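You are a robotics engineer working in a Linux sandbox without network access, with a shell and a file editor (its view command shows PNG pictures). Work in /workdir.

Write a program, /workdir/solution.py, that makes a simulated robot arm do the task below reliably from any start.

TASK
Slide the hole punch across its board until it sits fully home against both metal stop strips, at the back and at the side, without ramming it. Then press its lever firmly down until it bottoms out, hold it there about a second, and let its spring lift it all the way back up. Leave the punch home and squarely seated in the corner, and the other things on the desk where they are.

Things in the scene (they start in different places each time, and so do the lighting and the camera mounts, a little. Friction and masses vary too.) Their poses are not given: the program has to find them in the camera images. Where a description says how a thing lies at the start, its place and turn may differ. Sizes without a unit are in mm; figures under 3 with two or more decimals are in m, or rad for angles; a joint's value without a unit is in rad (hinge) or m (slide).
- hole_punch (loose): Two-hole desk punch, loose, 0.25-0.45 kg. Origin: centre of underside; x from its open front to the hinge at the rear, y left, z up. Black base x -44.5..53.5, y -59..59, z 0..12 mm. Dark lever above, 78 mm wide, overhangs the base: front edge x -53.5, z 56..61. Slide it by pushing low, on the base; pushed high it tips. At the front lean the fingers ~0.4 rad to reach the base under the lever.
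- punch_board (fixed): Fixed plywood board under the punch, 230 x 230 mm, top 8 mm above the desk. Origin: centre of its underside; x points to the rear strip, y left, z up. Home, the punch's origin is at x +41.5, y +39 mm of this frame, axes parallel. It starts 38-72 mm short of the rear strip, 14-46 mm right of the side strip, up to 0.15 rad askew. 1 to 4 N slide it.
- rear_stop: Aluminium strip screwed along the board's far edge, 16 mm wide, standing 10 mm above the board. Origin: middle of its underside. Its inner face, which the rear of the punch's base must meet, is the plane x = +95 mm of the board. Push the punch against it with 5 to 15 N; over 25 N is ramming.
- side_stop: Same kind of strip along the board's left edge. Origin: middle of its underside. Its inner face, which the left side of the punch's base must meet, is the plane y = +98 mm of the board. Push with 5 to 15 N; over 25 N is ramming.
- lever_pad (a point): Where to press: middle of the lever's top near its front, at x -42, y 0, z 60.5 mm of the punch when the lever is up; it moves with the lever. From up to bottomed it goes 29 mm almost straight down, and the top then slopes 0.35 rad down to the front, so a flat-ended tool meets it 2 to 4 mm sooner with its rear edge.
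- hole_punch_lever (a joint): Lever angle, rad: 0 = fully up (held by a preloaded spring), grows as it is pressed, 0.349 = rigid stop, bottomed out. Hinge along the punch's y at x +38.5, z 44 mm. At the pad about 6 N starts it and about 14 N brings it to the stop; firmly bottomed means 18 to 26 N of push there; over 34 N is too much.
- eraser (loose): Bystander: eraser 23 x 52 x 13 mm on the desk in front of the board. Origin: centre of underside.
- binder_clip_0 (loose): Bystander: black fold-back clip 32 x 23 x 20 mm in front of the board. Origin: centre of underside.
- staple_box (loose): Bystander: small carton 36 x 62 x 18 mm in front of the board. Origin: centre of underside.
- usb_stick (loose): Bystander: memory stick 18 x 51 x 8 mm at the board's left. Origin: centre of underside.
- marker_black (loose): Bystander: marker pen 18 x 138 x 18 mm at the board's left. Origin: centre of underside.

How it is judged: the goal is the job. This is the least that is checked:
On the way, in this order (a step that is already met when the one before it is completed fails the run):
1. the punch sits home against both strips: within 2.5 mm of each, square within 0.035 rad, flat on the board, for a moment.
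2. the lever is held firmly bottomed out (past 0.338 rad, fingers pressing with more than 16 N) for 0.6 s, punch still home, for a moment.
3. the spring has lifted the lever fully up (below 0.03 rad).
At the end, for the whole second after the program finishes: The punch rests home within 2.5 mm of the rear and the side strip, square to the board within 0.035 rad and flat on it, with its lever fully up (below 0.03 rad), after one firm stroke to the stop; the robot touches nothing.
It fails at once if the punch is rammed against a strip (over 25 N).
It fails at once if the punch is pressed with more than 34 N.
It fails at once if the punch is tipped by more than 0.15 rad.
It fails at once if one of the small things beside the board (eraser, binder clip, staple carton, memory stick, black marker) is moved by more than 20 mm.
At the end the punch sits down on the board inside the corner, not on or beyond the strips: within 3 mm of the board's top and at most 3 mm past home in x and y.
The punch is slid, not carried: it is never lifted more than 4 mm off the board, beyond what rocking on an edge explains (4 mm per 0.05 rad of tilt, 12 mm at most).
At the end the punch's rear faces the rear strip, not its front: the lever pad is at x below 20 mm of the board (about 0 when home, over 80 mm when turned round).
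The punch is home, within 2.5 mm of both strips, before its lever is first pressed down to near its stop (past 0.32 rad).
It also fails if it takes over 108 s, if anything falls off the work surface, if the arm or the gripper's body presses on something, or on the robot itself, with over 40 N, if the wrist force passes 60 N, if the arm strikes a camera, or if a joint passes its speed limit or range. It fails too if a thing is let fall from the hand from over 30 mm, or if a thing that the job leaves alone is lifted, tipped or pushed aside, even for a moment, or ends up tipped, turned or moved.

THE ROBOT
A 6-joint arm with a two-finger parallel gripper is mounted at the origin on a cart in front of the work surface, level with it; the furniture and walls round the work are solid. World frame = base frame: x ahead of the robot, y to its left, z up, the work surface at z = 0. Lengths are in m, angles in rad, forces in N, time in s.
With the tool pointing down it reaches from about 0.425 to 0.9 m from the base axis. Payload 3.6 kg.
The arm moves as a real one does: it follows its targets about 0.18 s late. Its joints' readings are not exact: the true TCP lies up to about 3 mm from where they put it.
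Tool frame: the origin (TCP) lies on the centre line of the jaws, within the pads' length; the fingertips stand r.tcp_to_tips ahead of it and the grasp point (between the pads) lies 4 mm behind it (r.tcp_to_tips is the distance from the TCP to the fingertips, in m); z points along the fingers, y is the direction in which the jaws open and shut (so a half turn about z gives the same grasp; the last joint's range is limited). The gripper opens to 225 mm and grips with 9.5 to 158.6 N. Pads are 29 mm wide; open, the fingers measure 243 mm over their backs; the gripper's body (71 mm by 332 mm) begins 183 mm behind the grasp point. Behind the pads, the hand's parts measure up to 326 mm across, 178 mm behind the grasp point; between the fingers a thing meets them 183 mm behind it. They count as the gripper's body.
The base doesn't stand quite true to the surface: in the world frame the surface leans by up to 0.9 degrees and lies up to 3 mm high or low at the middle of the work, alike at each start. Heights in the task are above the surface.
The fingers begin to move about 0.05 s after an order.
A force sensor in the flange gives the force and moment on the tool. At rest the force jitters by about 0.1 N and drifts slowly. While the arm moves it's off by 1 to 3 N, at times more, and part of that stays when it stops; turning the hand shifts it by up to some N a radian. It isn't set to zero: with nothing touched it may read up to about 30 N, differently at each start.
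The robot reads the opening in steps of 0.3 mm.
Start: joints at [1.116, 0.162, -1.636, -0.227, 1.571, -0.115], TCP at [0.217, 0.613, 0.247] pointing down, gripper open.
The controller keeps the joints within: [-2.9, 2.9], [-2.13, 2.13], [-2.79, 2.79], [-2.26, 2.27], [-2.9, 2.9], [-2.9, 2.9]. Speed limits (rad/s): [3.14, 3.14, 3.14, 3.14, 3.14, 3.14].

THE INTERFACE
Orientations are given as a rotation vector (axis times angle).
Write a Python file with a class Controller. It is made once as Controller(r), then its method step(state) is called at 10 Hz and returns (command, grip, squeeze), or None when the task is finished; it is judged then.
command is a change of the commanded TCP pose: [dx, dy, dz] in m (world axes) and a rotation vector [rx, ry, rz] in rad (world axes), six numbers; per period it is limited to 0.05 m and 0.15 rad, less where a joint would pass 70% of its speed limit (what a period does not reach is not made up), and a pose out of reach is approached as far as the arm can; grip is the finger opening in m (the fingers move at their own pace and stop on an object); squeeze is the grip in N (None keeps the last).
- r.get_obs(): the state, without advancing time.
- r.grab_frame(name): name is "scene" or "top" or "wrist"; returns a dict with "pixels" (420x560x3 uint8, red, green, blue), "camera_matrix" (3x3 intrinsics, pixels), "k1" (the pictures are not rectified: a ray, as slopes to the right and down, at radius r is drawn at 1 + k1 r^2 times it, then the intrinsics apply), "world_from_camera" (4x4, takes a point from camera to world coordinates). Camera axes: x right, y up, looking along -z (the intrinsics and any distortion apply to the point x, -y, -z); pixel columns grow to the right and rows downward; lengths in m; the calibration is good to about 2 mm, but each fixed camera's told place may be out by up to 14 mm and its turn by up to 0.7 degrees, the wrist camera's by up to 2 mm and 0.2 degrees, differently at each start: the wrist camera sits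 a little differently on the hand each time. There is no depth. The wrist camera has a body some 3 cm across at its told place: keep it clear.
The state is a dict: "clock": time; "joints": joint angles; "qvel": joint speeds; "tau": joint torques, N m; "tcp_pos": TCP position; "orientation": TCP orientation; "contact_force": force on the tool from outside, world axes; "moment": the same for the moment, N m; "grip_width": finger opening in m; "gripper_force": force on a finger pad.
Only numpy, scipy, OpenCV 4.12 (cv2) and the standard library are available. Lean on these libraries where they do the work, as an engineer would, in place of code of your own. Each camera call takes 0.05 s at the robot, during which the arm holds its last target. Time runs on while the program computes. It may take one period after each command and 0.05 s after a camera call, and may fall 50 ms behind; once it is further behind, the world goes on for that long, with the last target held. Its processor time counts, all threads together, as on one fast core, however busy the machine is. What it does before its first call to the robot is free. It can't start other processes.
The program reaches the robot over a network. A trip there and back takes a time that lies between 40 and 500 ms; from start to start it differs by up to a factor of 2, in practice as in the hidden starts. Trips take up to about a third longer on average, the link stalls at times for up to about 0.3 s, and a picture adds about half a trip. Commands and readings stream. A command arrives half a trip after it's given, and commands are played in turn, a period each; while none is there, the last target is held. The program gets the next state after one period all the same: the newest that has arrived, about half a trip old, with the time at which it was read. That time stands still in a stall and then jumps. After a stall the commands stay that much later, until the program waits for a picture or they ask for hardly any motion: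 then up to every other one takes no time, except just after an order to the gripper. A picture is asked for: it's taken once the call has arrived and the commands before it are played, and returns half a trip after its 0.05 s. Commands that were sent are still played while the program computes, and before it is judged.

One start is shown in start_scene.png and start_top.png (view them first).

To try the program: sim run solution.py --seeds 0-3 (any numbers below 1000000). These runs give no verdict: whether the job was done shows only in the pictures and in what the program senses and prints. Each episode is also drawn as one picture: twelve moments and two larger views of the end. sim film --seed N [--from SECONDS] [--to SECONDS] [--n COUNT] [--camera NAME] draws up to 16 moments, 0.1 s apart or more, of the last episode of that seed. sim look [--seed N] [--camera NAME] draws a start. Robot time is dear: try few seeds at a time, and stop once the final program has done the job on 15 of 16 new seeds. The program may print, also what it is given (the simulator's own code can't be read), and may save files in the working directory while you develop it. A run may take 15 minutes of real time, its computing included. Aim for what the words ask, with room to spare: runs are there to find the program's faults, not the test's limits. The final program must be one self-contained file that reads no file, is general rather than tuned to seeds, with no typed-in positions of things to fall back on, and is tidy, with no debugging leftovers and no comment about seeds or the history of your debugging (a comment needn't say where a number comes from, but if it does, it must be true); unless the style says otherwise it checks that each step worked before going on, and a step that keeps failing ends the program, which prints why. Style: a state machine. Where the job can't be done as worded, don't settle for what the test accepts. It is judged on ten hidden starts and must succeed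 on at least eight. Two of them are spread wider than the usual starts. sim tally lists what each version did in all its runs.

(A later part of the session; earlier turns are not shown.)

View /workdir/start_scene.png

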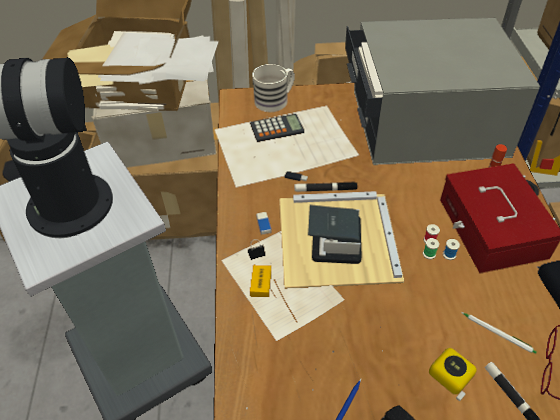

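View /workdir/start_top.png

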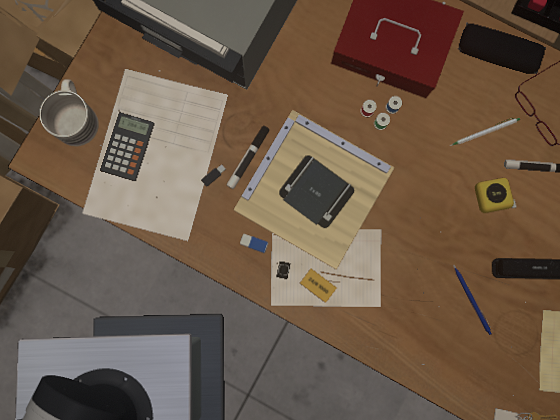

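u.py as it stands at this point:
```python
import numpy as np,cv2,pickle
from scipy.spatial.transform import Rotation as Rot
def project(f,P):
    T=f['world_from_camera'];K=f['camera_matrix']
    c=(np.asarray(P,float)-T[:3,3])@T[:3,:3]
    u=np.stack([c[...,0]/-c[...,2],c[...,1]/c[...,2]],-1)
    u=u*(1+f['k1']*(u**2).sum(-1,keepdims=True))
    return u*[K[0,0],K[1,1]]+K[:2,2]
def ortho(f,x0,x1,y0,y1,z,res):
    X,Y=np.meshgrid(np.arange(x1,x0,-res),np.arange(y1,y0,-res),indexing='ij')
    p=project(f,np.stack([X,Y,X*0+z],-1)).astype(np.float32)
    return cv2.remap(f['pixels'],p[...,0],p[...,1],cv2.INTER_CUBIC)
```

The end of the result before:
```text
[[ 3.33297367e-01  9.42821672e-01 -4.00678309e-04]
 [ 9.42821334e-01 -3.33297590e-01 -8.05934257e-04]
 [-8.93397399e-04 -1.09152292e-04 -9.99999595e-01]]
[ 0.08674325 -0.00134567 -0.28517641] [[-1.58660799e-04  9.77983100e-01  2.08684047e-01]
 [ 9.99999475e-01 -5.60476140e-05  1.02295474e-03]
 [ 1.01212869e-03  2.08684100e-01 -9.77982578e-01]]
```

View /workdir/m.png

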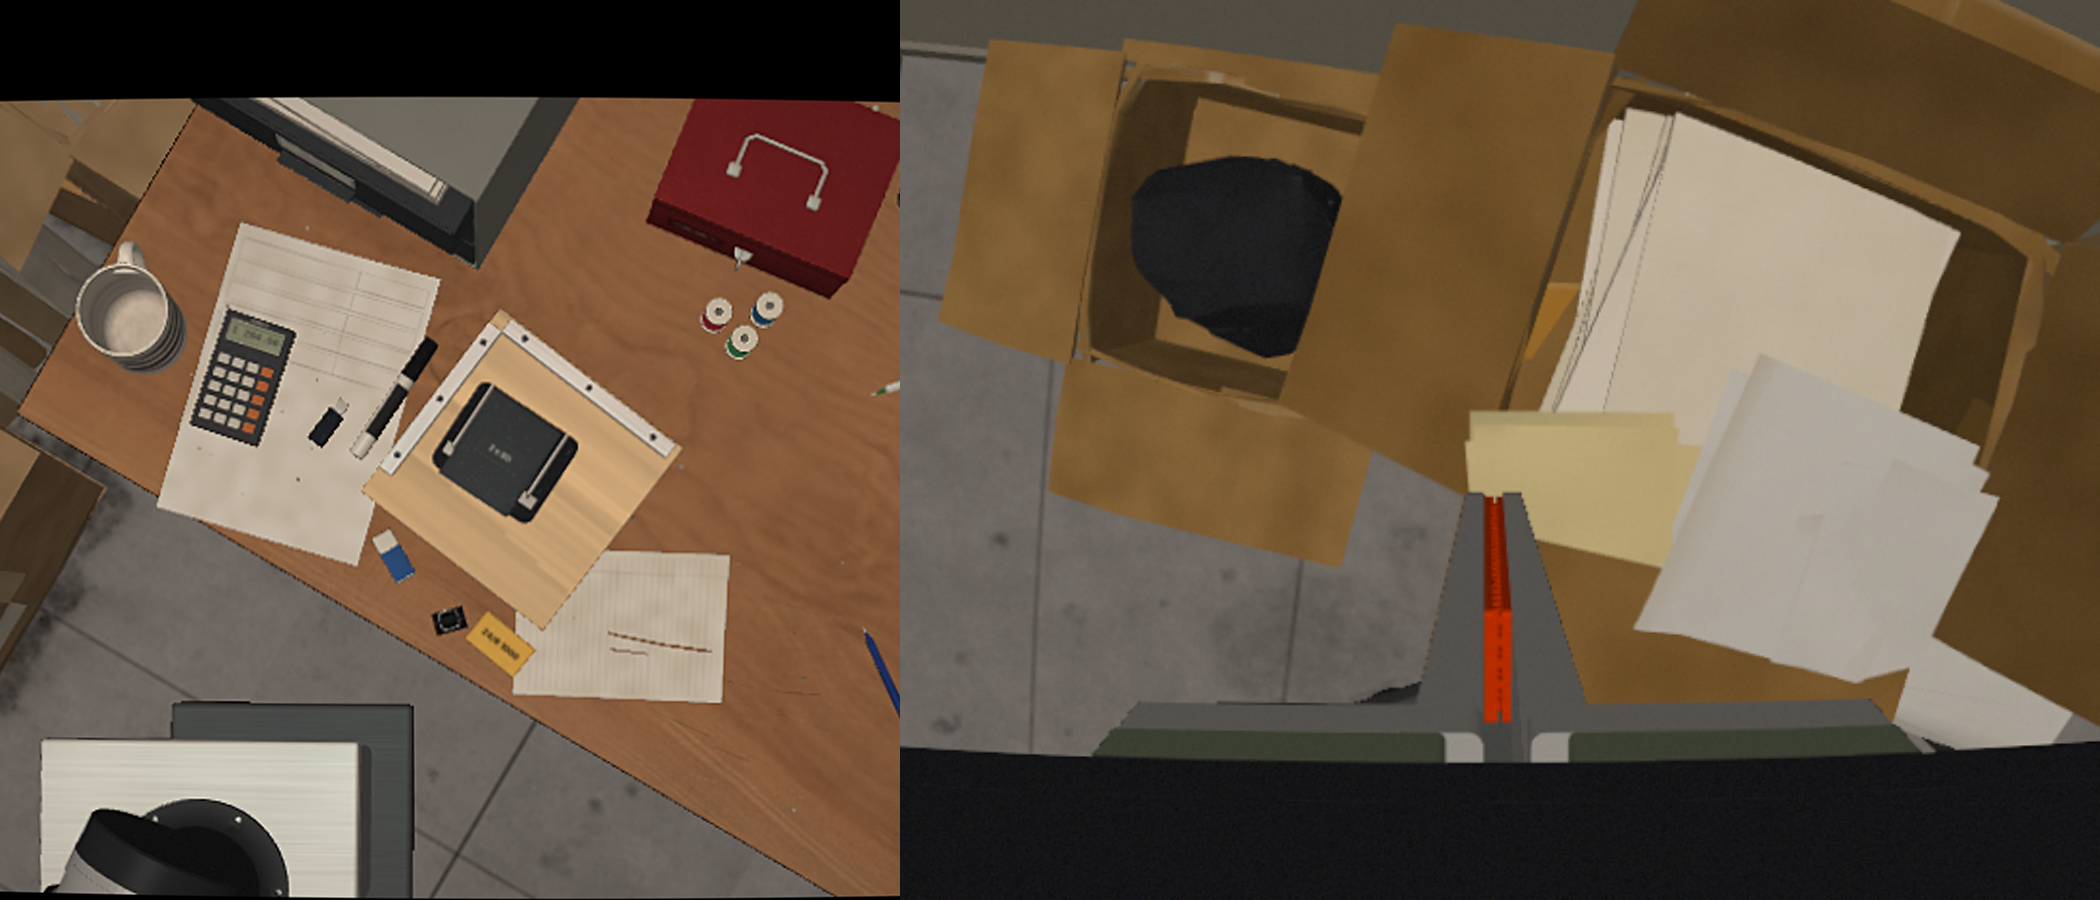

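```bash
cd /workdir; cat > e1.py <<'E'
import numpy as np, pickle
from scipy.spatial.transform import Rotation as Rot
def ori(yaw,lean=0): return Rot.from_euler('z',yaw)*Rot.from_euler('y',-lean)*Rot.from_euler('x',np.pi)
class Controller:
    def __init__(s,r):
        s.r=r; s.log=[]; s.fr={}; s.g=s.run(); s.p=None; s.grip=0
    def step(s,st):
        s.st=st
        if s.p is None: s.p=st['tcp_pos'].copy(); s.R=Rot.from_rotvec(st['orientation'])
        s.log.append((st,s.p.copy(),s.R.as_rotvec()))
        try: p,R=next(s.g)
        except StopIteration:
            pickle.dump((s.log,s.fr),open('d/e1.pkl','wb')); return None
        c=np.r_[p-s.p,(R*s.R.inv()).as_rotvec()]; s.p=p; s.R=R
        return c,s.grip,40
    def mv(s,p,R,T):
        p0,R0=s.p,s.R; w=(R*R0.inv()).as_rotvec(); n=int(T*10)
        for i in range(1,n+1):
            a=(1-np.cos(np.pi*i/n))/2
            yield p0+a*(p-p0),Rot.from_rotvec(a*w)*R0
    def wait(s,n):
        for i in range(n): yield s.p,s.R
    def snap(s,k):
        yield from s.wait(8)
        s.fr[k]=({n:s.r.grab_frame(n) for n in ('wrist','top','scene')},s.st)
        print(k,s.st['clock'],(s.st['tcp_pos']-s.p).round(4),s.st['joints'].round(2),s.st['contact_force'].round(1))
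    def run(s):
        yaw=-0.653; c=np.array([.431,-.322,0]); B=Rot.from_euler('z',yaw)
        P=lambda x,y,z:c+B.apply([x,y,z])
        a0=np.arctan2(s.p[1],s.p[0]); r0=np.hypot(*s.p[:2]); z0=s.p[2]; R0=s.R
        t=P(-.03,0,.25); a1=np.arctan2(t[1],t[0]); r1=np.hypot(*t[:2]); w=(ori(yaw)*R0.inv()).as_rotvec()
        for i in range(1,36):
            a=(1-np.cos(np.pi*i/35))/2; an=a0+a*(a1-a0); r=r0+a*(r1-r0)
            yield np.array([r*np.cos(an),r*np.sin(an),z0+a*(.25-z0)]),Rot.from_rotvec(a*w)*R0
        yield from s.snap('a')
        yield from s.mv(P(-.06,0,.15),ori(yaw),1.5)
        yield from s.snap('b')
        yield from s.mv(P(-.06,0,.10),ori(yaw),1)
        s.grip=.08
        yield from s.snap('c')
        yield from s.mv(P(-.08,0,.10),ori(yaw,.4),2)
        yield from s.snap('d')
        s.grip=0
        yield from s.mv(P(0,-.08,.10),ori(yaw),2)
        yield from s.mv(P(0,-.08,.028),ori(yaw),1.5)
        yield from s.snap('e')
        yield from s.wait(5)
        f0=s.st['contact_force']
        while s.st['contact_force'][2]-f0[2]<2 and s.p[2]>0.005:
            yield s.p-[0,0,.0002],s.R
        yield from s.wait(15)
        for k in range(3):
            if s.st['contact_force'][2]-f0[2]>20: break
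            yield s.p-[0,0,.0003],s.R
            yield from s.wait(12)
        yield from s.snap('f')
        yield from s.mv(P(0,-.08,.1),ori(yaw),2)
        yield from s.wait(10)
E
sim run e1.py --seeds 0; python -c "
from u import *
log,fr=pickle.load(open('d/e1.pkl','rb'))
np.set_printoptions(suppress=True,linewidth=200)
for st,p,R in log[::1]:
  if st['clock']>fr['e'][1]['clock']: print(round(st['clock'],2),(p*1e3).round(2),(st['tcp_pos']*1e3).round(2),st['contact_force'].round(1))
cv2.imwrite('m.png',np.vstack([np.hstack([fr[k][0][n]['pixels'] for n in ('wrist','top','scene')]) for k in 'abcdf'])[...,::-1])
"
```

View /workdir/m.png

```text
seed 0: ran (43.76 s)
  peaks (forces smoothed over 0.04 s; joint_speed as a share of its limit): {'wrist_N': 2.19, 'joint_speed': 0.28}
  printed:
    a 4.2167 [0.0002 0.0003 0.0005] [-0.79 -0.18 -1.96 -0.21  1.57 -0.14] [ 12.8   2.1 -21.7]
    b 7.4417 [0.0001 0.0002 0.0005] [-0.8  -0.16 -2.26 -0.53  1.57 -0.14] [ 12.2   1.8 -21.7]
    c 10.175 [0.0001 0.0002 0.0006] [-0.8  -0.06 -2.36 -0.73  1.57 -0.14] [ 12.2   1.2 -21.4]
    d 13.9 [ 0.0174 -0.0132  0.0225] [-0.86 -0.07 -2.79 -1.5   1.64 -0.19] [ 11.6   2.1 -19.3]
    e 19.125 [ 0.0174 -0.0133  0.0226] [-0.91  0.25 -2.17 -0.81  1.56 -0.26] [ 12.3   1.6 -21.9]
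    f 38.35 [ 0.0173 -0.0133  0.0223] [-0.91  0.3  -2.2  -0.89  1.56 -0.26] [ 12.4   1.7 -21.6]
seed 0 drawn, picture: /workdir/pics/film_2_0.png
1 run
20.15 [ 382.39 -385.54   28.  ] [ 399.77 -398.83   50.59] [ 12.4   1.3 -21.8]
20.25 [ 382.39 -385.54   28.  ] [ 399.59 -399.01   50.59] [ 12.3   1.8 -22.1]
20.35 [ 382.39 -385.54   28.  ] [ 399.56 -399.03   50.59] [ 12.4   1.8 -22.1]
20.45 [ 382.39 -385.54   28.  ] [ 399.56 -399.     50.58] [ 12.3   1.8 -22. ]
20.55 [ 382.39 -385.54   28.  ] [ 399.57 -399.07   50.62] [ 12.3   1.7 -22.2]
20.65 [ 382.39 -385.54   27.8 ] [ 399.54 -399.03   50.58] [ 12.4   1.8 -22. ]
20.75 [ 382.39 -385.54   27.6 ] [ 399.53 -399.06   50.59] [ 12.5   1.7 -22. ]
20.85 [ 382.39 -385.54   27.4 ] [ 399.56 -399.05   50.6 ] [ 12.3   1.7 -22. ]
20.95 [ 382.39 -385.54   27.2 ] [ 399.53 -399.05   50.57] [ 12.4   1.9 -22. ]
21.05 [ 382.39 -385.54   27.  ] [ 399.72 -399.28   50.5 ] [ 12.2   1.7 -22.1]
21.15 [ 382.39 -385.54   26.8 ] [ 399.6  -399.09   50.07] [ 12.6   2.  -22.1]
21.25 [ 382.39 -385.54   26.6 ] [ 399.41 -398.87   49.64] [ 12.4   1.8 -22. ]
21.35 [ 382.39 -385.54   26.4 ] [ 399.45 -398.89   49.5 ] [ 12.3   1.7 -21.8]
21.45 [ 382.39 -385.54   26.2 ] [ 399.45 -398.93   49.34] [ 12.4   1.8 -21.8]
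21.55 [ 382.39 -385.54   26.  ] [ 399.5  -398.97   49.21] [ 11.9   2.2 -21.9]
21.65 [ 382.39 -385.54   25.8 ] [ 399.52 -399.     49.03] [ 12.4   2.3 -21.9]
21.75 [ 382.39 -385.54   25.6 ] [ 399.53 -399.04   48.86] [ 12.3   2.4 -22.1]
21.85 [ 382.39 -385.54   25.4 ] [ 399.57 -399.02   48.66] [ 12.7   2.  -21.7]
21.95 [ 382.39 -385.54   25.2 ] [ 399.5  -399.01   48.44] [ 12.3   2.  -21.9]
22.05 [ 382.39 -385.54   25.  ] [ 399.55 -399.02   48.27] [ 12.2   2.  -21.8]
22.15 [ 382.39 -385.54   24.8 ] [ 399.52 -399.03   48.06] [ 12.1   2.1 -22.1]
22.25 [ 382.39 -385.54   24.6 ] [ 399.53 -399.04   47.86] [ 12.1   1.8 -22. ]
22.35 [ 382.39 -385.54   24.4 ] [ 399.54 -399.04   47.66] [ 12.3   2.3 -22. ]
22.45 [ 382.39 -385.54   24.2 ] [ 399.54 -399.04   47.48] [ 12.4   2.1 -21.9]
22.55 [ 382.39 -385.54   24.  ] [ 399.55 -399.04   47.29] [ 12.3   1.9 -22.2]
22.65 [ 382.39 -385.54   23.8 ] [ 399.53 -399.03   47.06] [ 12.2   1.8 -21.8]
22.75 [ 382.39 -385.54   23.6 ] [ 399.53 -399.     46.84] [ 12.4   2.  -22. ]
22.85 [ 382.39 -385.54   23.4 ] [ 399.54 -399.01   46.65] [ 12.5   2.2 -22. ]
22.95 [ 382.39 -385.54   23.2 ] [ 399.54 -399.05   46.49] [ 12.3   2.1 -21.9]
23.05 [ 382.39 -385.54   23.  ] [ 399.53 -399.03   46.26] [ 12.1   1.8 -21.6]
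23.15 [ 382.39 -385.54   22.8 ] [ 399.55 -398.99   46.05] [ 12.4   1.9 -22. ]
23.25 [ 382.39 -385.54   22.6 ] [ 399.52 -399.03   45.85] [ 12.3   1.9 -21.9]
23.35 [ 382.39 -385.54   22.4 ] [ 399.51 -399.03   45.65] [ 12.4   2.  -22. ]
23.45 [ 382.39 -385.54   22.2 ] [ 399.51 -399.02   45.44] [ 12.1   1.8 -21.9]
23.55 [ 382.39 -385.54   22.  ] [ 399.67 -398.89   45.26] [ 12.5   2.  -21.8]
23.65 [ 382.39 -385.54   21.8 ] [ 399.8  -398.76   45.07] [ 12.1   1.4 -22. ]
23.75 [ 382.39 -385.54   21.6 ] [ 399.86 -398.7    44.86] [ 12.    1.8 -22. ]
23.85 [ 382.39 -385.54   21.4 ] [ 399.87 -398.72   44.67] [ 12.3   1.8 -22. ]
23.95 [ 382.39 -385.54   21.2 ] [ 399.83 -398.71   44.45] [ 12.5   1.6 -22.1]
24.05 [ 382.39 -385.54   21.  ] [ 399.82 -398.73   44.25] [ 12.3   1.8 -22.3]
24.15 [ 382.39 -385.54   20.8 ] [ 399.81 -398.69   44.05] [ 12.3   1.7 -21.8]
24.25 [ 382.39 -385.54   20.6 ] [ 399.81 -398.73   43.84] [ 12.6   1.7 -21.9]
24.35 [ 382.39 -385.54   20.4 ] [ 399.84 -398.71   43.64] [ 12.5   1.6 -22. ]
24.45 [ 382.39 -385.54   20.2 ] [ 399.85 -398.77   43.49] [ 12.3   1.4 -22. ]
24.55 [ 382.39 -385.54   20.  ] [ 399.85 -398.74   43.28] [ 12.5   1.6 -22. ]
24.65 [ 382.39 -385.54   19.8 ] [ 399.84 -398.77   43.08] [ 12.    1.8 -21.8]
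24.75 [ 382.39 -385.54   19.6 ] [ 399.84 -398.75   42.89] [ 12.    1.7 -21.9]
24.85 [ 382.39 -385.54   19.4 ] [ 399.85 -398.71   42.65] [ 12.2   1.7 -22. ]
24.95 [ 382.39 -385.54   19.2 ] [ 399.86 -398.68   42.46] [ 12.3   1.7 -22. ]
25.05 [ 382.39 -385.54   19.  ] [ 399.84 -398.73   42.27] [ 12.4   1.7 -22. ]
25.15 [ 382.39 -385.54   18.8 ] [ 399.82 -398.69   42.05] [ 12.2   1.7 -22.1]
25.25 [ 382.39 -385.54   18.6 ] [ 399.86 -398.73   41.86] [ 12.4   1.4 -22. ]
25.35 [ 382.39 -385.54   18.4 ] [ 399.85 -398.71   41.67] [ 11.9   1.7 -22. ]
25.45 [ 382.39 -385.54   18.2 ] [ 399.83 -398.73   41.46] [ 12.3   1.8 -22. ]
25.55 [ 382.39 -385.54   18.  ] [ 399.84 -398.74   41.24] [ 12.2   1.5 -21.9]
25.65 [ 382.39 -385.54   17.8 ] [ 399.83 -398.69   41.04] [ 12.3   1.7 -21.8]
25.75 [ 382.39 -385.54   17.6 ] [ 399.82 -398.72   40.84] [ 12.1   1.7 -21.5]
25.85 [ 382.39 -385.54   17.4 ] [ 399.83 -398.71   40.64] [ 12.2   1.6 -21.7]
25.95 [ 382.39 -385.54   17.2 ] [ 399.83 -398.71   40.45] [ 12.3   1.9 -21.6]
26.05 [ 382.39 -385.54   17.  ] [ 399.86 -398.73   40.28] [ 12.2   1.7 -21.5]
26.15 [ 382.39 -385.54   16.8 ] [ 399.84 -398.75   40.1 ] [ 12.3   1.5 -21.7]
26.25 [ 382.39 -385.54   16.6 ] [ 399.83 -398.72   39.86] [ 12.4   1.7 -21.6]
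26.35 [ 382.39 -385.54   16.4 ] [ 399.84 -398.71   39.66] [ 12.3   1.6 -21.8]
26.45 [ 382.39 -385.54   16.2 ] [ 399.86 -398.7    39.46] [ 12.2   1.6 -21.8]
26.55 [ 382.39 -385.54   16.  ] [ 399.83 -398.73   39.27] [ 12.2   1.5 -22. ]
26.65 [ 382.39 -385.54   15.8 ] [ 399.85 -398.72   39.07] [ 12.2   1.6 -21.9]
26.75 [ 382.39 -385.54   15.6 ] [ 399.84 -398.74   38.86] [ 12.1   1.4 -21.9]
26.85 [ 382.39 -385.54   15.4 ] [ 399.84 -398.74   38.68] [ 11.8   1.6 -21.9]
26.92 [ 382.39 -385.54   15.2 ] [ 399.86 -398.73   38.56] [ 12.2   1.6 -22. ]
26.92 [ 382.39 -385.54   15.  ] [ 399.86 -398.73   38.56] [ 12.2   1.6 -22. ]
27.15 [ 382.39 -385.54   14.8 ] [ 399.83 -398.75   38.11] [ 12.3   1.5 -22. ]
27.25 [ 382.39 -385.54   14.6 ] [ 399.83 -398.72   38.  ] [ 12.4   1.5 -22.2]
27.35 [ 382.39 -385.54   14.4 ] [ 399.85 -398.75   37.98] [ 12.4   1.5 -22.1]
27.45 [ 382.39 -385.54   14.2 ] [ 399.85 -398.73   37.84] [ 12.3   1.6 -21.8]
27.55 [ 382.39 -385.54   14.  ] [ 399.83 -398.74   37.66] [ 12.2   1.8 -22. ]
27.65 [ 382.39 -385.54   13.8 ] [ 399.82 -398.73   37.45] [ 12.3   1.7 -21.9]
27.75 [ 382.39 -385.54   13.6 ] [ 399.84 -398.75   37.28] [ 12.1   1.7 -21.8]
27.85 [ 382.39 -385.54   13.4 ] [ 399.83 -398.72   37.04] [ 11.9   1.8 -21.9]
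27.95 [ 382.39 -385.54   13.2 ] [ 399.84 -398.69   36.86] [ 12.2   1.6 -21.7]
28.05 [ 382.39 -385.54   13.  ] [ 399.87 -398.76   36.68] [ 12.    1.8 -21.7]
28.15 [ 382.39 -385.54   12.8 ] [ 399.83 -398.72   36.45] [ 12.3   1.8 -22.2]
28.25 [ 382.39 -385.54   12.6 ] [ 399.83 -398.74   36.27] [ 12.1   1.7 -22.1]
28.35 [ 382.39 -385.54   12.4 ] [ 399.82 -398.7    36.03] [ 12.1   1.7 -21.9]
28.45 [ 382.39 -385.54   12.2 ] [ 399.84 -398.72   35.86] [ 12.    1.8 -21.9]
28.55 [ 382.39 -385.54   12.  ] [ 399.87 -398.75   35.69] [ 12.3   1.8 -22.1]
28.65 [ 382.39 -385.54   11.8 ] [ 399.81 -398.71   35.42] [ 12.6   1.6 -21.9]
28.75 [ 382.39 -385.54   11.6 ] [ 399.83 -398.74   35.28] [ 12.1   1.8 -21.9]
28.85 [ 382.39 -385.54   11.4 ] [ 399.83 -398.67   35.02] [ 12.4   1.9 -22. ]
28.95 [ 382.39 -385.54   11.2 ] [ 399.85 -398.72   34.87] [ 12.4   2.  -21.9]
29.05 [ 382.39 -385.54   11.  ] [ 399.84 -398.75   34.69] [ 12.1   2.  -21.8]
29.15 [ 382.39 -385.54   10.8 ] [ 399.85 -398.72   34.47] [ 12.5   1.7 -21.9]
29.25 [ 382.39 -385.54   10.6 ] [ 399.84 -398.73   34.26] [ 12.    1.9 -21.9]
29.35 [ 382.39 -385.54   10.4 ] [ 399.84 -398.71   34.05] [ 12.4   1.9 -21.5]
29.45 [ 382.39 -385.54   10.2 ] [ 399.84 -398.73   33.87] [ 12.2   1.9 -21.9]
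29.55 [ 382.39 -385.54   10.  ] [ 399.85 -398.74   33.68] [ 12.2   1.9 -22.1]
29.65 [ 382.39 -385.54    9.8 ] [ 399.84 -398.72   33.47] [ 12.4   1.9 -22.3]
29.75 [ 382.39 -385.54    9.6 ] [ 399.83 -398.71   33.25] [ 12.5   2.1 -22. ]
29.85 [ 382.39 -385.54    9.4 ] [ 399.84 -398.71   33.05] [ 12.6   2.2 -22.2]
29.95 [ 382.39 -385.54    9.2 ] [ 399.84 -398.74   32.87] [ 12.2   2.  -22.2]
30.05 [ 382.39 -385.54    9.  ] [ 399.83 -398.72   32.65] [ 12.4   2.1 -22. ]
30.15 [ 382.39 -385.54    8.8 ] [ 399.85 -398.73   32.48] [ 12.1   1.7 -21.7]
30.15 [ 382.39 -385.54    8.6 ] [ 399.85 -398.73   32.48] [ 12.1   1.7 -21.7]
30.35 [ 382.39 -385.54    8.4 ] [ 399.83 -398.7    32.05] [ 12.5   2.  -22.2]
30.45 [ 382.39 -385.54    8.2 ] [ 399.85 -398.74   31.88] [ 12.4   1.8 -21.9]
30.55 [ 382.39 -385.54    8.  ] [ 399.83 -398.69   31.63] [ 12.4   1.5 -21.9]
30.65 [ 382.39 -385.54    7.8 ] [ 399.84 -398.74   31.47] [ 12.5   1.9 -21.9]
30.75 [ 382.39 -385.54    7.6 ] [ 399.85 -398.71   31.26] [ 12.2   2.  -21.7]
30.85 [ 382.39 -385.54    7.4 ] [ 399.83 -398.73   31.06] [ 12.6   2.  -21.7]
30.95 [ 382.39 -385.54    7.2 ] [ 399.83 -398.73   30.87] [ 12.2   1.8 -21.4]
31.05 [ 382.39 -385.54    7.  ] [ 399.83 -398.7    30.67] [ 12.3   1.9 -21.8]
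31.15 [ 382.39 -385.54    6.8 ] [ 399.83 -398.7    30.47] [ 12.4   1.7 -21.6]
31.25 [ 382.39 -385.54    6.6 ] [ 399.84 -398.72   30.27] [ 12.7   1.8 -22.1]
31.35 [ 382.39 -385.54    6.4 ] [ 399.81 -398.72   30.05] [ 12.5   1.8 -21.8]
31.45 [ 382.39 -385.54    6.2 ] [ 399.81 -398.72   29.85] [ 12.5   1.7 -21.6]
31.55 [ 382.39 -385.54    6.  ] [ 399.86 -398.72   29.66] [ 12.5   1.7 -21.6]
31.65 [ 382.39 -385.54    5.8 ] [ 399.84 -398.75   29.48] [ 12.4   1.6 -21.8]
31.75 [ 382.39 -385.54    5.6 ] [ 399.81 -398.72   29.26] [ 12.3   2.1 -21.7]
31.85 [ 382.39 -385.54    5.4 ] [ 399.86 -398.68   29.05] [ 12.3   2.2 -21.6]
31.95 [ 382.39 -385.54    5.2 ] [ 399.82 -398.72   28.84] [ 12.2   1.8 -21.8]
32.05 [ 382.39 -385.54    5.  ] [ 399.87 -398.73   28.7 ] [ 12.4   1.8 -21.7]
32.15 [ 382.39 -385.54    4.8 ] [ 399.85 -398.72   28.46] [ 12.5   1.8 -21.5]
32.25 [ 382.39 -385.54    4.8 ] [ 399.83 -398.72   28.26] [ 12.6   1.8 -22. ]
32.35 [ 382.39 -385.54    4.8 ] [ 399.83 -398.73   28.06] [ 12.1   1.9 -21.9]
32.45 [ 382.39 -385.54    4.8 ] [ 399.84 -398.71   27.87] [ 12.4   1.8 -21.9]
32.55 [ 382.39 -385.54    4.8 ] [ 399.85 -398.75   27.69] [ 12.3   1.7 -21.8]
32.65 [ 382.39 -385.54    4.8 ] [ 399.84 -398.73   27.51] [ 12.4   1.5 -21.7]
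32.75 [ 382.39 -385.54    4.8 ] [ 399.83 -398.72   27.42] [ 12.5   1.6 -21.6]
32.85 [ 382.39 -385.54    4.8 ] [ 399.84 -398.71   27.38] [ 12.    1.6 -21.7]
32.95 [ 382.39 -385.54    4.8 ] [ 399.85 -398.71   27.4 ] [ 12.5   1.7 -21.8]
33.05 [ 382.39 -385.54    4.8 ] [ 399.83 -398.72   27.38] [ 12.3   1.7 -21.6]
33.15 [ 382.39 -385.54    4.8 ] [ 399.82 -398.7    27.36] [ 12.4   1.7 -21.6]
33.25 [ 382.39 -385.54    4.8 ] [ 399.85 -398.71   27.38] [ 12.3   1.8 -21.6]
33.35 [ 382.39 -385.54    4.8 ] [ 399.83 -398.72   27.39] [ 12.4   1.7 -21.7]
33.45 [ 382.39 -385.54    4.8 ] [ 399.85 -398.71   27.38] [ 12.2   1.8 -21.6]
33.55 [ 382.39 -385.54    4.8 ] [ 399.84 -398.72   27.4 ] [ 12.4   1.7 -21.7]
33.65 [ 382.39 -385.54    4.8 ] [ 399.85 -398.77   27.41] [ 12.3   1.8 -21.6]
33.75 [ 382.39 -385.54    4.5 ] [ 399.83 -398.7    27.36] [ 12.3   1.6 -21.6]
33.85 [ 382.39 -385.54    4.5 ] [ 399.82 -398.71   27.38] [ 12.2   1.6 -21.7]
33.95 [ 382.39 -385.54    4.5 ] [ 399.83 -398.72   27.38] [ 12.2   1.7 -21.6]
34.05 [ 382.39 -385.54    4.5 ] [ 399.85 -398.74   27.4 ] [ 11.8   2.2 -22.4]
34.15 [ 382.39 -385.54    4.5 ] [ 400.   -398.95   27.29] [ 12.5   1.7 -21.7]
34.25 [ 382.39 -385.54    4.5 ] [ 400.01 -398.92   27.2 ] [ 12.1   1.7 -21.6]
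34.35 [ 382.39 -385.54    4.5 ] [ 400.   -398.93   27.19] [ 12.5   1.8 -21.7]
34.45 [ 382.39 -385.54    4.5 ] [ 399.99 -398.94   27.19] [ 12.2   1.7 -21.7]
34.55 [ 382.39 -385.54    4.5 ] [ 399.8  -398.66   26.98] [ 11.5   2.2 -21.7]
34.65 [ 382.39 -385.54    4.5 ] [ 399.59 -398.43   26.78] [ 12.3   1.8 -21.6]
34.75 [ 382.39 -385.54    4.5 ] [ 399.55 -398.39   26.73] [ 12.4   1.9 -21.7]
34.85 [ 382.39 -385.54    4.5 ] [ 399.52 -398.43   26.74] [ 12.2   2.1 -21.8]
34.95 [ 382.39 -385.54    4.5 ] [ 399.37 -398.58   26.72] [ 12.5   1.7 -21.9]
35.05 [ 382.39 -385.54    4.2 ] [ 399.33 -398.63   26.76] [ 12.4   1.9 -22. ]
35.15 [ 382.39 -385.54    4.2 ] [ 399.31 -398.63   26.74] [ 12.5   1.9 -22. ]
35.25 [ 382.39 -385.54    4.2 ] [ 399.31 -398.7    26.78] [ 12.3   1.9 -21.7]
35.35 [ 382.39 -385.54    4.2 ] [ 399.33 -398.65   26.76] [ 12.5   1.9 -21.7]
35.45 [ 382.39 -385.54    4.2 ] [ 399.31 -398.65   26.75] [ 12.4   2.  -21.8]
35.55 [ 382.39 -385.54    4.2 ] [ 399.51 -398.97   26.96] [ 12.5   1.6 -21.5]
35.65 [ 382.39 -385.54    4.2 ] [ 399.55 -398.99   27.  ] [ 12.3   1.8 -21.9]
35.75 [ 382.39 -385.54    4.2 ] [ 399.49 -398.92   26.81] [ 11.6   2.5 -22.9]
35.85 [ 382.39 -385.54    4.2 ] [ 399.43 -398.82   26.54] [ 12.2   1.6 -22. ]
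35.95 [ 382.39 -385.54    4.2 ] [ 399.43 -398.77   26.44] [ 12.2   1.8 -21.8]
36.05 [ 382.39 -385.54    4.2 ] [ 399.41 -398.76   26.44] [ 12.2   1.5 -21.9]
36.15 [ 382.39 -385.54    4.2 ] [ 399.41 -398.78   26.44] [ 12.    1.6 -21.7]
36.25 [ 382.39 -385.54    4.2 ] [ 399.39 -398.78   26.43] [ 12.3   1.6 -21.7]
36.35 [ 382.39 -385.54    3.9 ] [ 399.41 -398.78   26.43] [ 12.1   1.5 -21.8]
36.45 [ 382.39 -385.54    3.9 ] [ 399.4  -398.8    26.44] [ 12.2   1.6 -21.8]
36.55 [ 382.39 -385.54    3.9 ] [ 399.4  -398.76   26.42] [ 12.3   1.8 -21.8]
36.65 [ 382.39 -385.54    3.9 ] [ 399.39 -398.77   26.41] [ 12.2   1.7 -21.9]
36.75 [ 382.39 -385.54    3.9 ] [ 399.65 -399.09   26.65] [ 12.    1.6 -22. ]
36.85 [ 382.39 -385.54    3.9 ] [ 399.66 -399.14   26.69] [ 12.1   1.7 -21.8]
36.95 [ 382.39 -385.54    3.9 ] [ 399.67 -399.12   26.71] [ 12.4   1.9 -21.8]
37.05 [ 382.39 -385.54    3.9 ] [ 399.68 -399.11   26.69] [ 11.8   2.1 -21. ]
37.15 [ 382.39 -385.54    3.9 ] [ 399.55 -399.01   26.31] [ 12.1   1.5 -21.6]
37.25 [ 382.39 -385.54    3.9 ] [ 399.5  -398.94   26.18] [ 12.3   1.6 -21.8]
37.35 [ 382.39 -385.54    3.9 ] [ 399.53 -398.93   26.16] [ 12.    1.7 -21.8]
37.45 [ 382.39 -385.54    3.9 ] [ 399.52 -398.94   26.17] [ 12.2   1.7 -21.9]
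37.55 [ 382.39 -385.54    3.9 ] [ 399.53 -398.96   26.18] [ 12.4   1.6 -21.8]
37.65 [ 382.39 -385.54    3.9 ] [ 399.54 -398.94   26.19] [ 12.3   1.6 -21.5]
37.75 [ 382.39 -385.54    3.9 ] [ 399.52 -398.93   26.17] [ 12.4   1.4 -21.8]
37.85 [ 382.39 -385.54    3.9 ] [ 399.53 -398.93   26.17] [ 12.2   1.5 -21.6]
37.95 [ 382.39 -385.54    3.9 ] [ 399.52 -398.98   26.18] [ 12.4   1.7 -21.5]
38.05 [ 382.39 -385.54    3.9 ] [ 399.52 -398.95   26.16] [ 12.2   1.4 -21.7]
38.15 [ 382.39 -385.54    3.9 ] [ 399.53 -398.93   26.16] [ 12.3   1.5 -21.7]
38.25 [ 382.39 -385.54    3.9 ] [ 399.54 -398.98   26.2 ] [ 12.2   1.6 -21.9]
38.35 [ 382.39 -385.54    3.9 ] [ 399.71 -398.8    26.2 ] [ 12.4   1.7 -21.6]
39.38 [ 382.39 -385.54    4.49] [ 399.82 -398.65   26.17] [ 12.5   1.6 -21.9]
39.48 [ 382.39 -385.54    6.25] [ 399.84 -398.69   26.21] [ 12.4   1.7 -21.7]
39.58 [ 382.39 -385.54    9.14] [ 399.83 -398.67   26.19] [ 12.2   1.7 -21.8]
39.68 [ 382.39 -385.54   13.08] [ 399.82 -398.67   26.19] [ 12.4   1.7 -21.6]
39.78 [ 382.39 -385.54   17.97] [ 399.4  -398.13   25.8 ] [ 12.6   0.4 -23.2]
39.88 [ 382.39 -385.54   23.71] [ 397.64 -395.87   26.17] [ 12.5   1.4 -22.8]
39.98 [ 382.39 -385.54   30.14] [ 397.6  -395.83   30.25] [ 11.9   2.5 -23.6]
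40.08 [ 382.39 -385.54   37.1 ] [ 398.57 -397.06   36.46] [ 11.6   1.4 -23.2]
40.18 [ 382.39 -385.54   44.43] [ 399.18 -397.87   42.96] [ 12.7   1.9 -22.7]
40.28 [ 382.39 -385.54   51.95] [ 399.53 -398.28   49.69] [ 12.5   2.6 -22.3]
40.38 [ 382.39 -385.54   59.47] [ 399.71 -398.54   56.73] [ 11.7   2.  -22.5]
40.48 [ 382.39 -385.54   66.8 ] [ 399.83 -398.69   64.06] [ 13.3   1.2 -22.3]
40.58 [ 382.39 -385.54   73.76] [ 399.9  -398.69   71.46] [ 12.7   1.8 -23.2]
40.68 [ 382.39 -385.54   80.19] [ 399.89 -398.8    78.97] [ 13.1   0.5 -22.6]
40.78 [ 382.39 -385.54   85.93] [ 399.9  -398.79   86.28] [ 12.2   1.2 -22.9]
40.88 [ 382.39 -385.54   90.82] [ 399.92 -398.79   93.35] [ 11.9   1.7 -22.3]
40.98 [ 382.39 -385.54   94.76] [ 399.91 -398.78   99.94] [ 12.2   0.9 -22.9]
41.08 [ 382.39 -385.54   97.65] [ 399.93 -398.79  105.92] [ 12.2   1.7 -21.8]
41.18 [ 382.39 -385.54   99.41] [ 399.9  -398.75  111.05] [ 12.3   1.5 -22.1]
41.28 [ 382.39 -385.54  100.  ] [ 399.88 -398.74  115.33] [ 12.8   1.7 -22.7]
41.38 [ 382.39 -385.54  100.  ] [ 399.87 -398.75  118.62] [ 12.7   1.6 -22.5]
41.48 [ 382.39 -385.54  100.  ] [ 399.87 -398.75  120.81] [ 12.5   2.5 -22.7]
41.58 [ 382.39 -385.54  100.  ] [ 399.85 -398.7   121.91] [ 12.5   1.8 -22.4]
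41.68 [ 382.39 -385.54  100.  ] [ 399.85 -398.68  122.34] [ 12.    2.1 -22.7]
41.78 [ 382.39 -385.54  100.  ] [ 399.81 -398.65  122.43] [ 12.2   2.1 -22.7]
41.88 [ 382.39 -385.54  100.  ] [ 399.83 -398.68  122.51] [ 12.    2.1 -22.7]
41.98 [ 382.39 -385.54  100.  ] [ 399.79 -398.68  122.53] [ 12.3   2.  -22.7]
42.08 [ 382.39 -385.54  100.  ] [ 399.82 -398.66  122.53] [ 12.4   1.9 -22.8]
42.18 [ 382.39 -385.54  100.  ] [ 399.84 -398.67  122.56] [ 12.3   1.9 -22.7]
42.28 [ 382.39 -385.54  100.  ] [ 399.84 -398.7   122.56] [ 12.3   2.1 -22.7]
```

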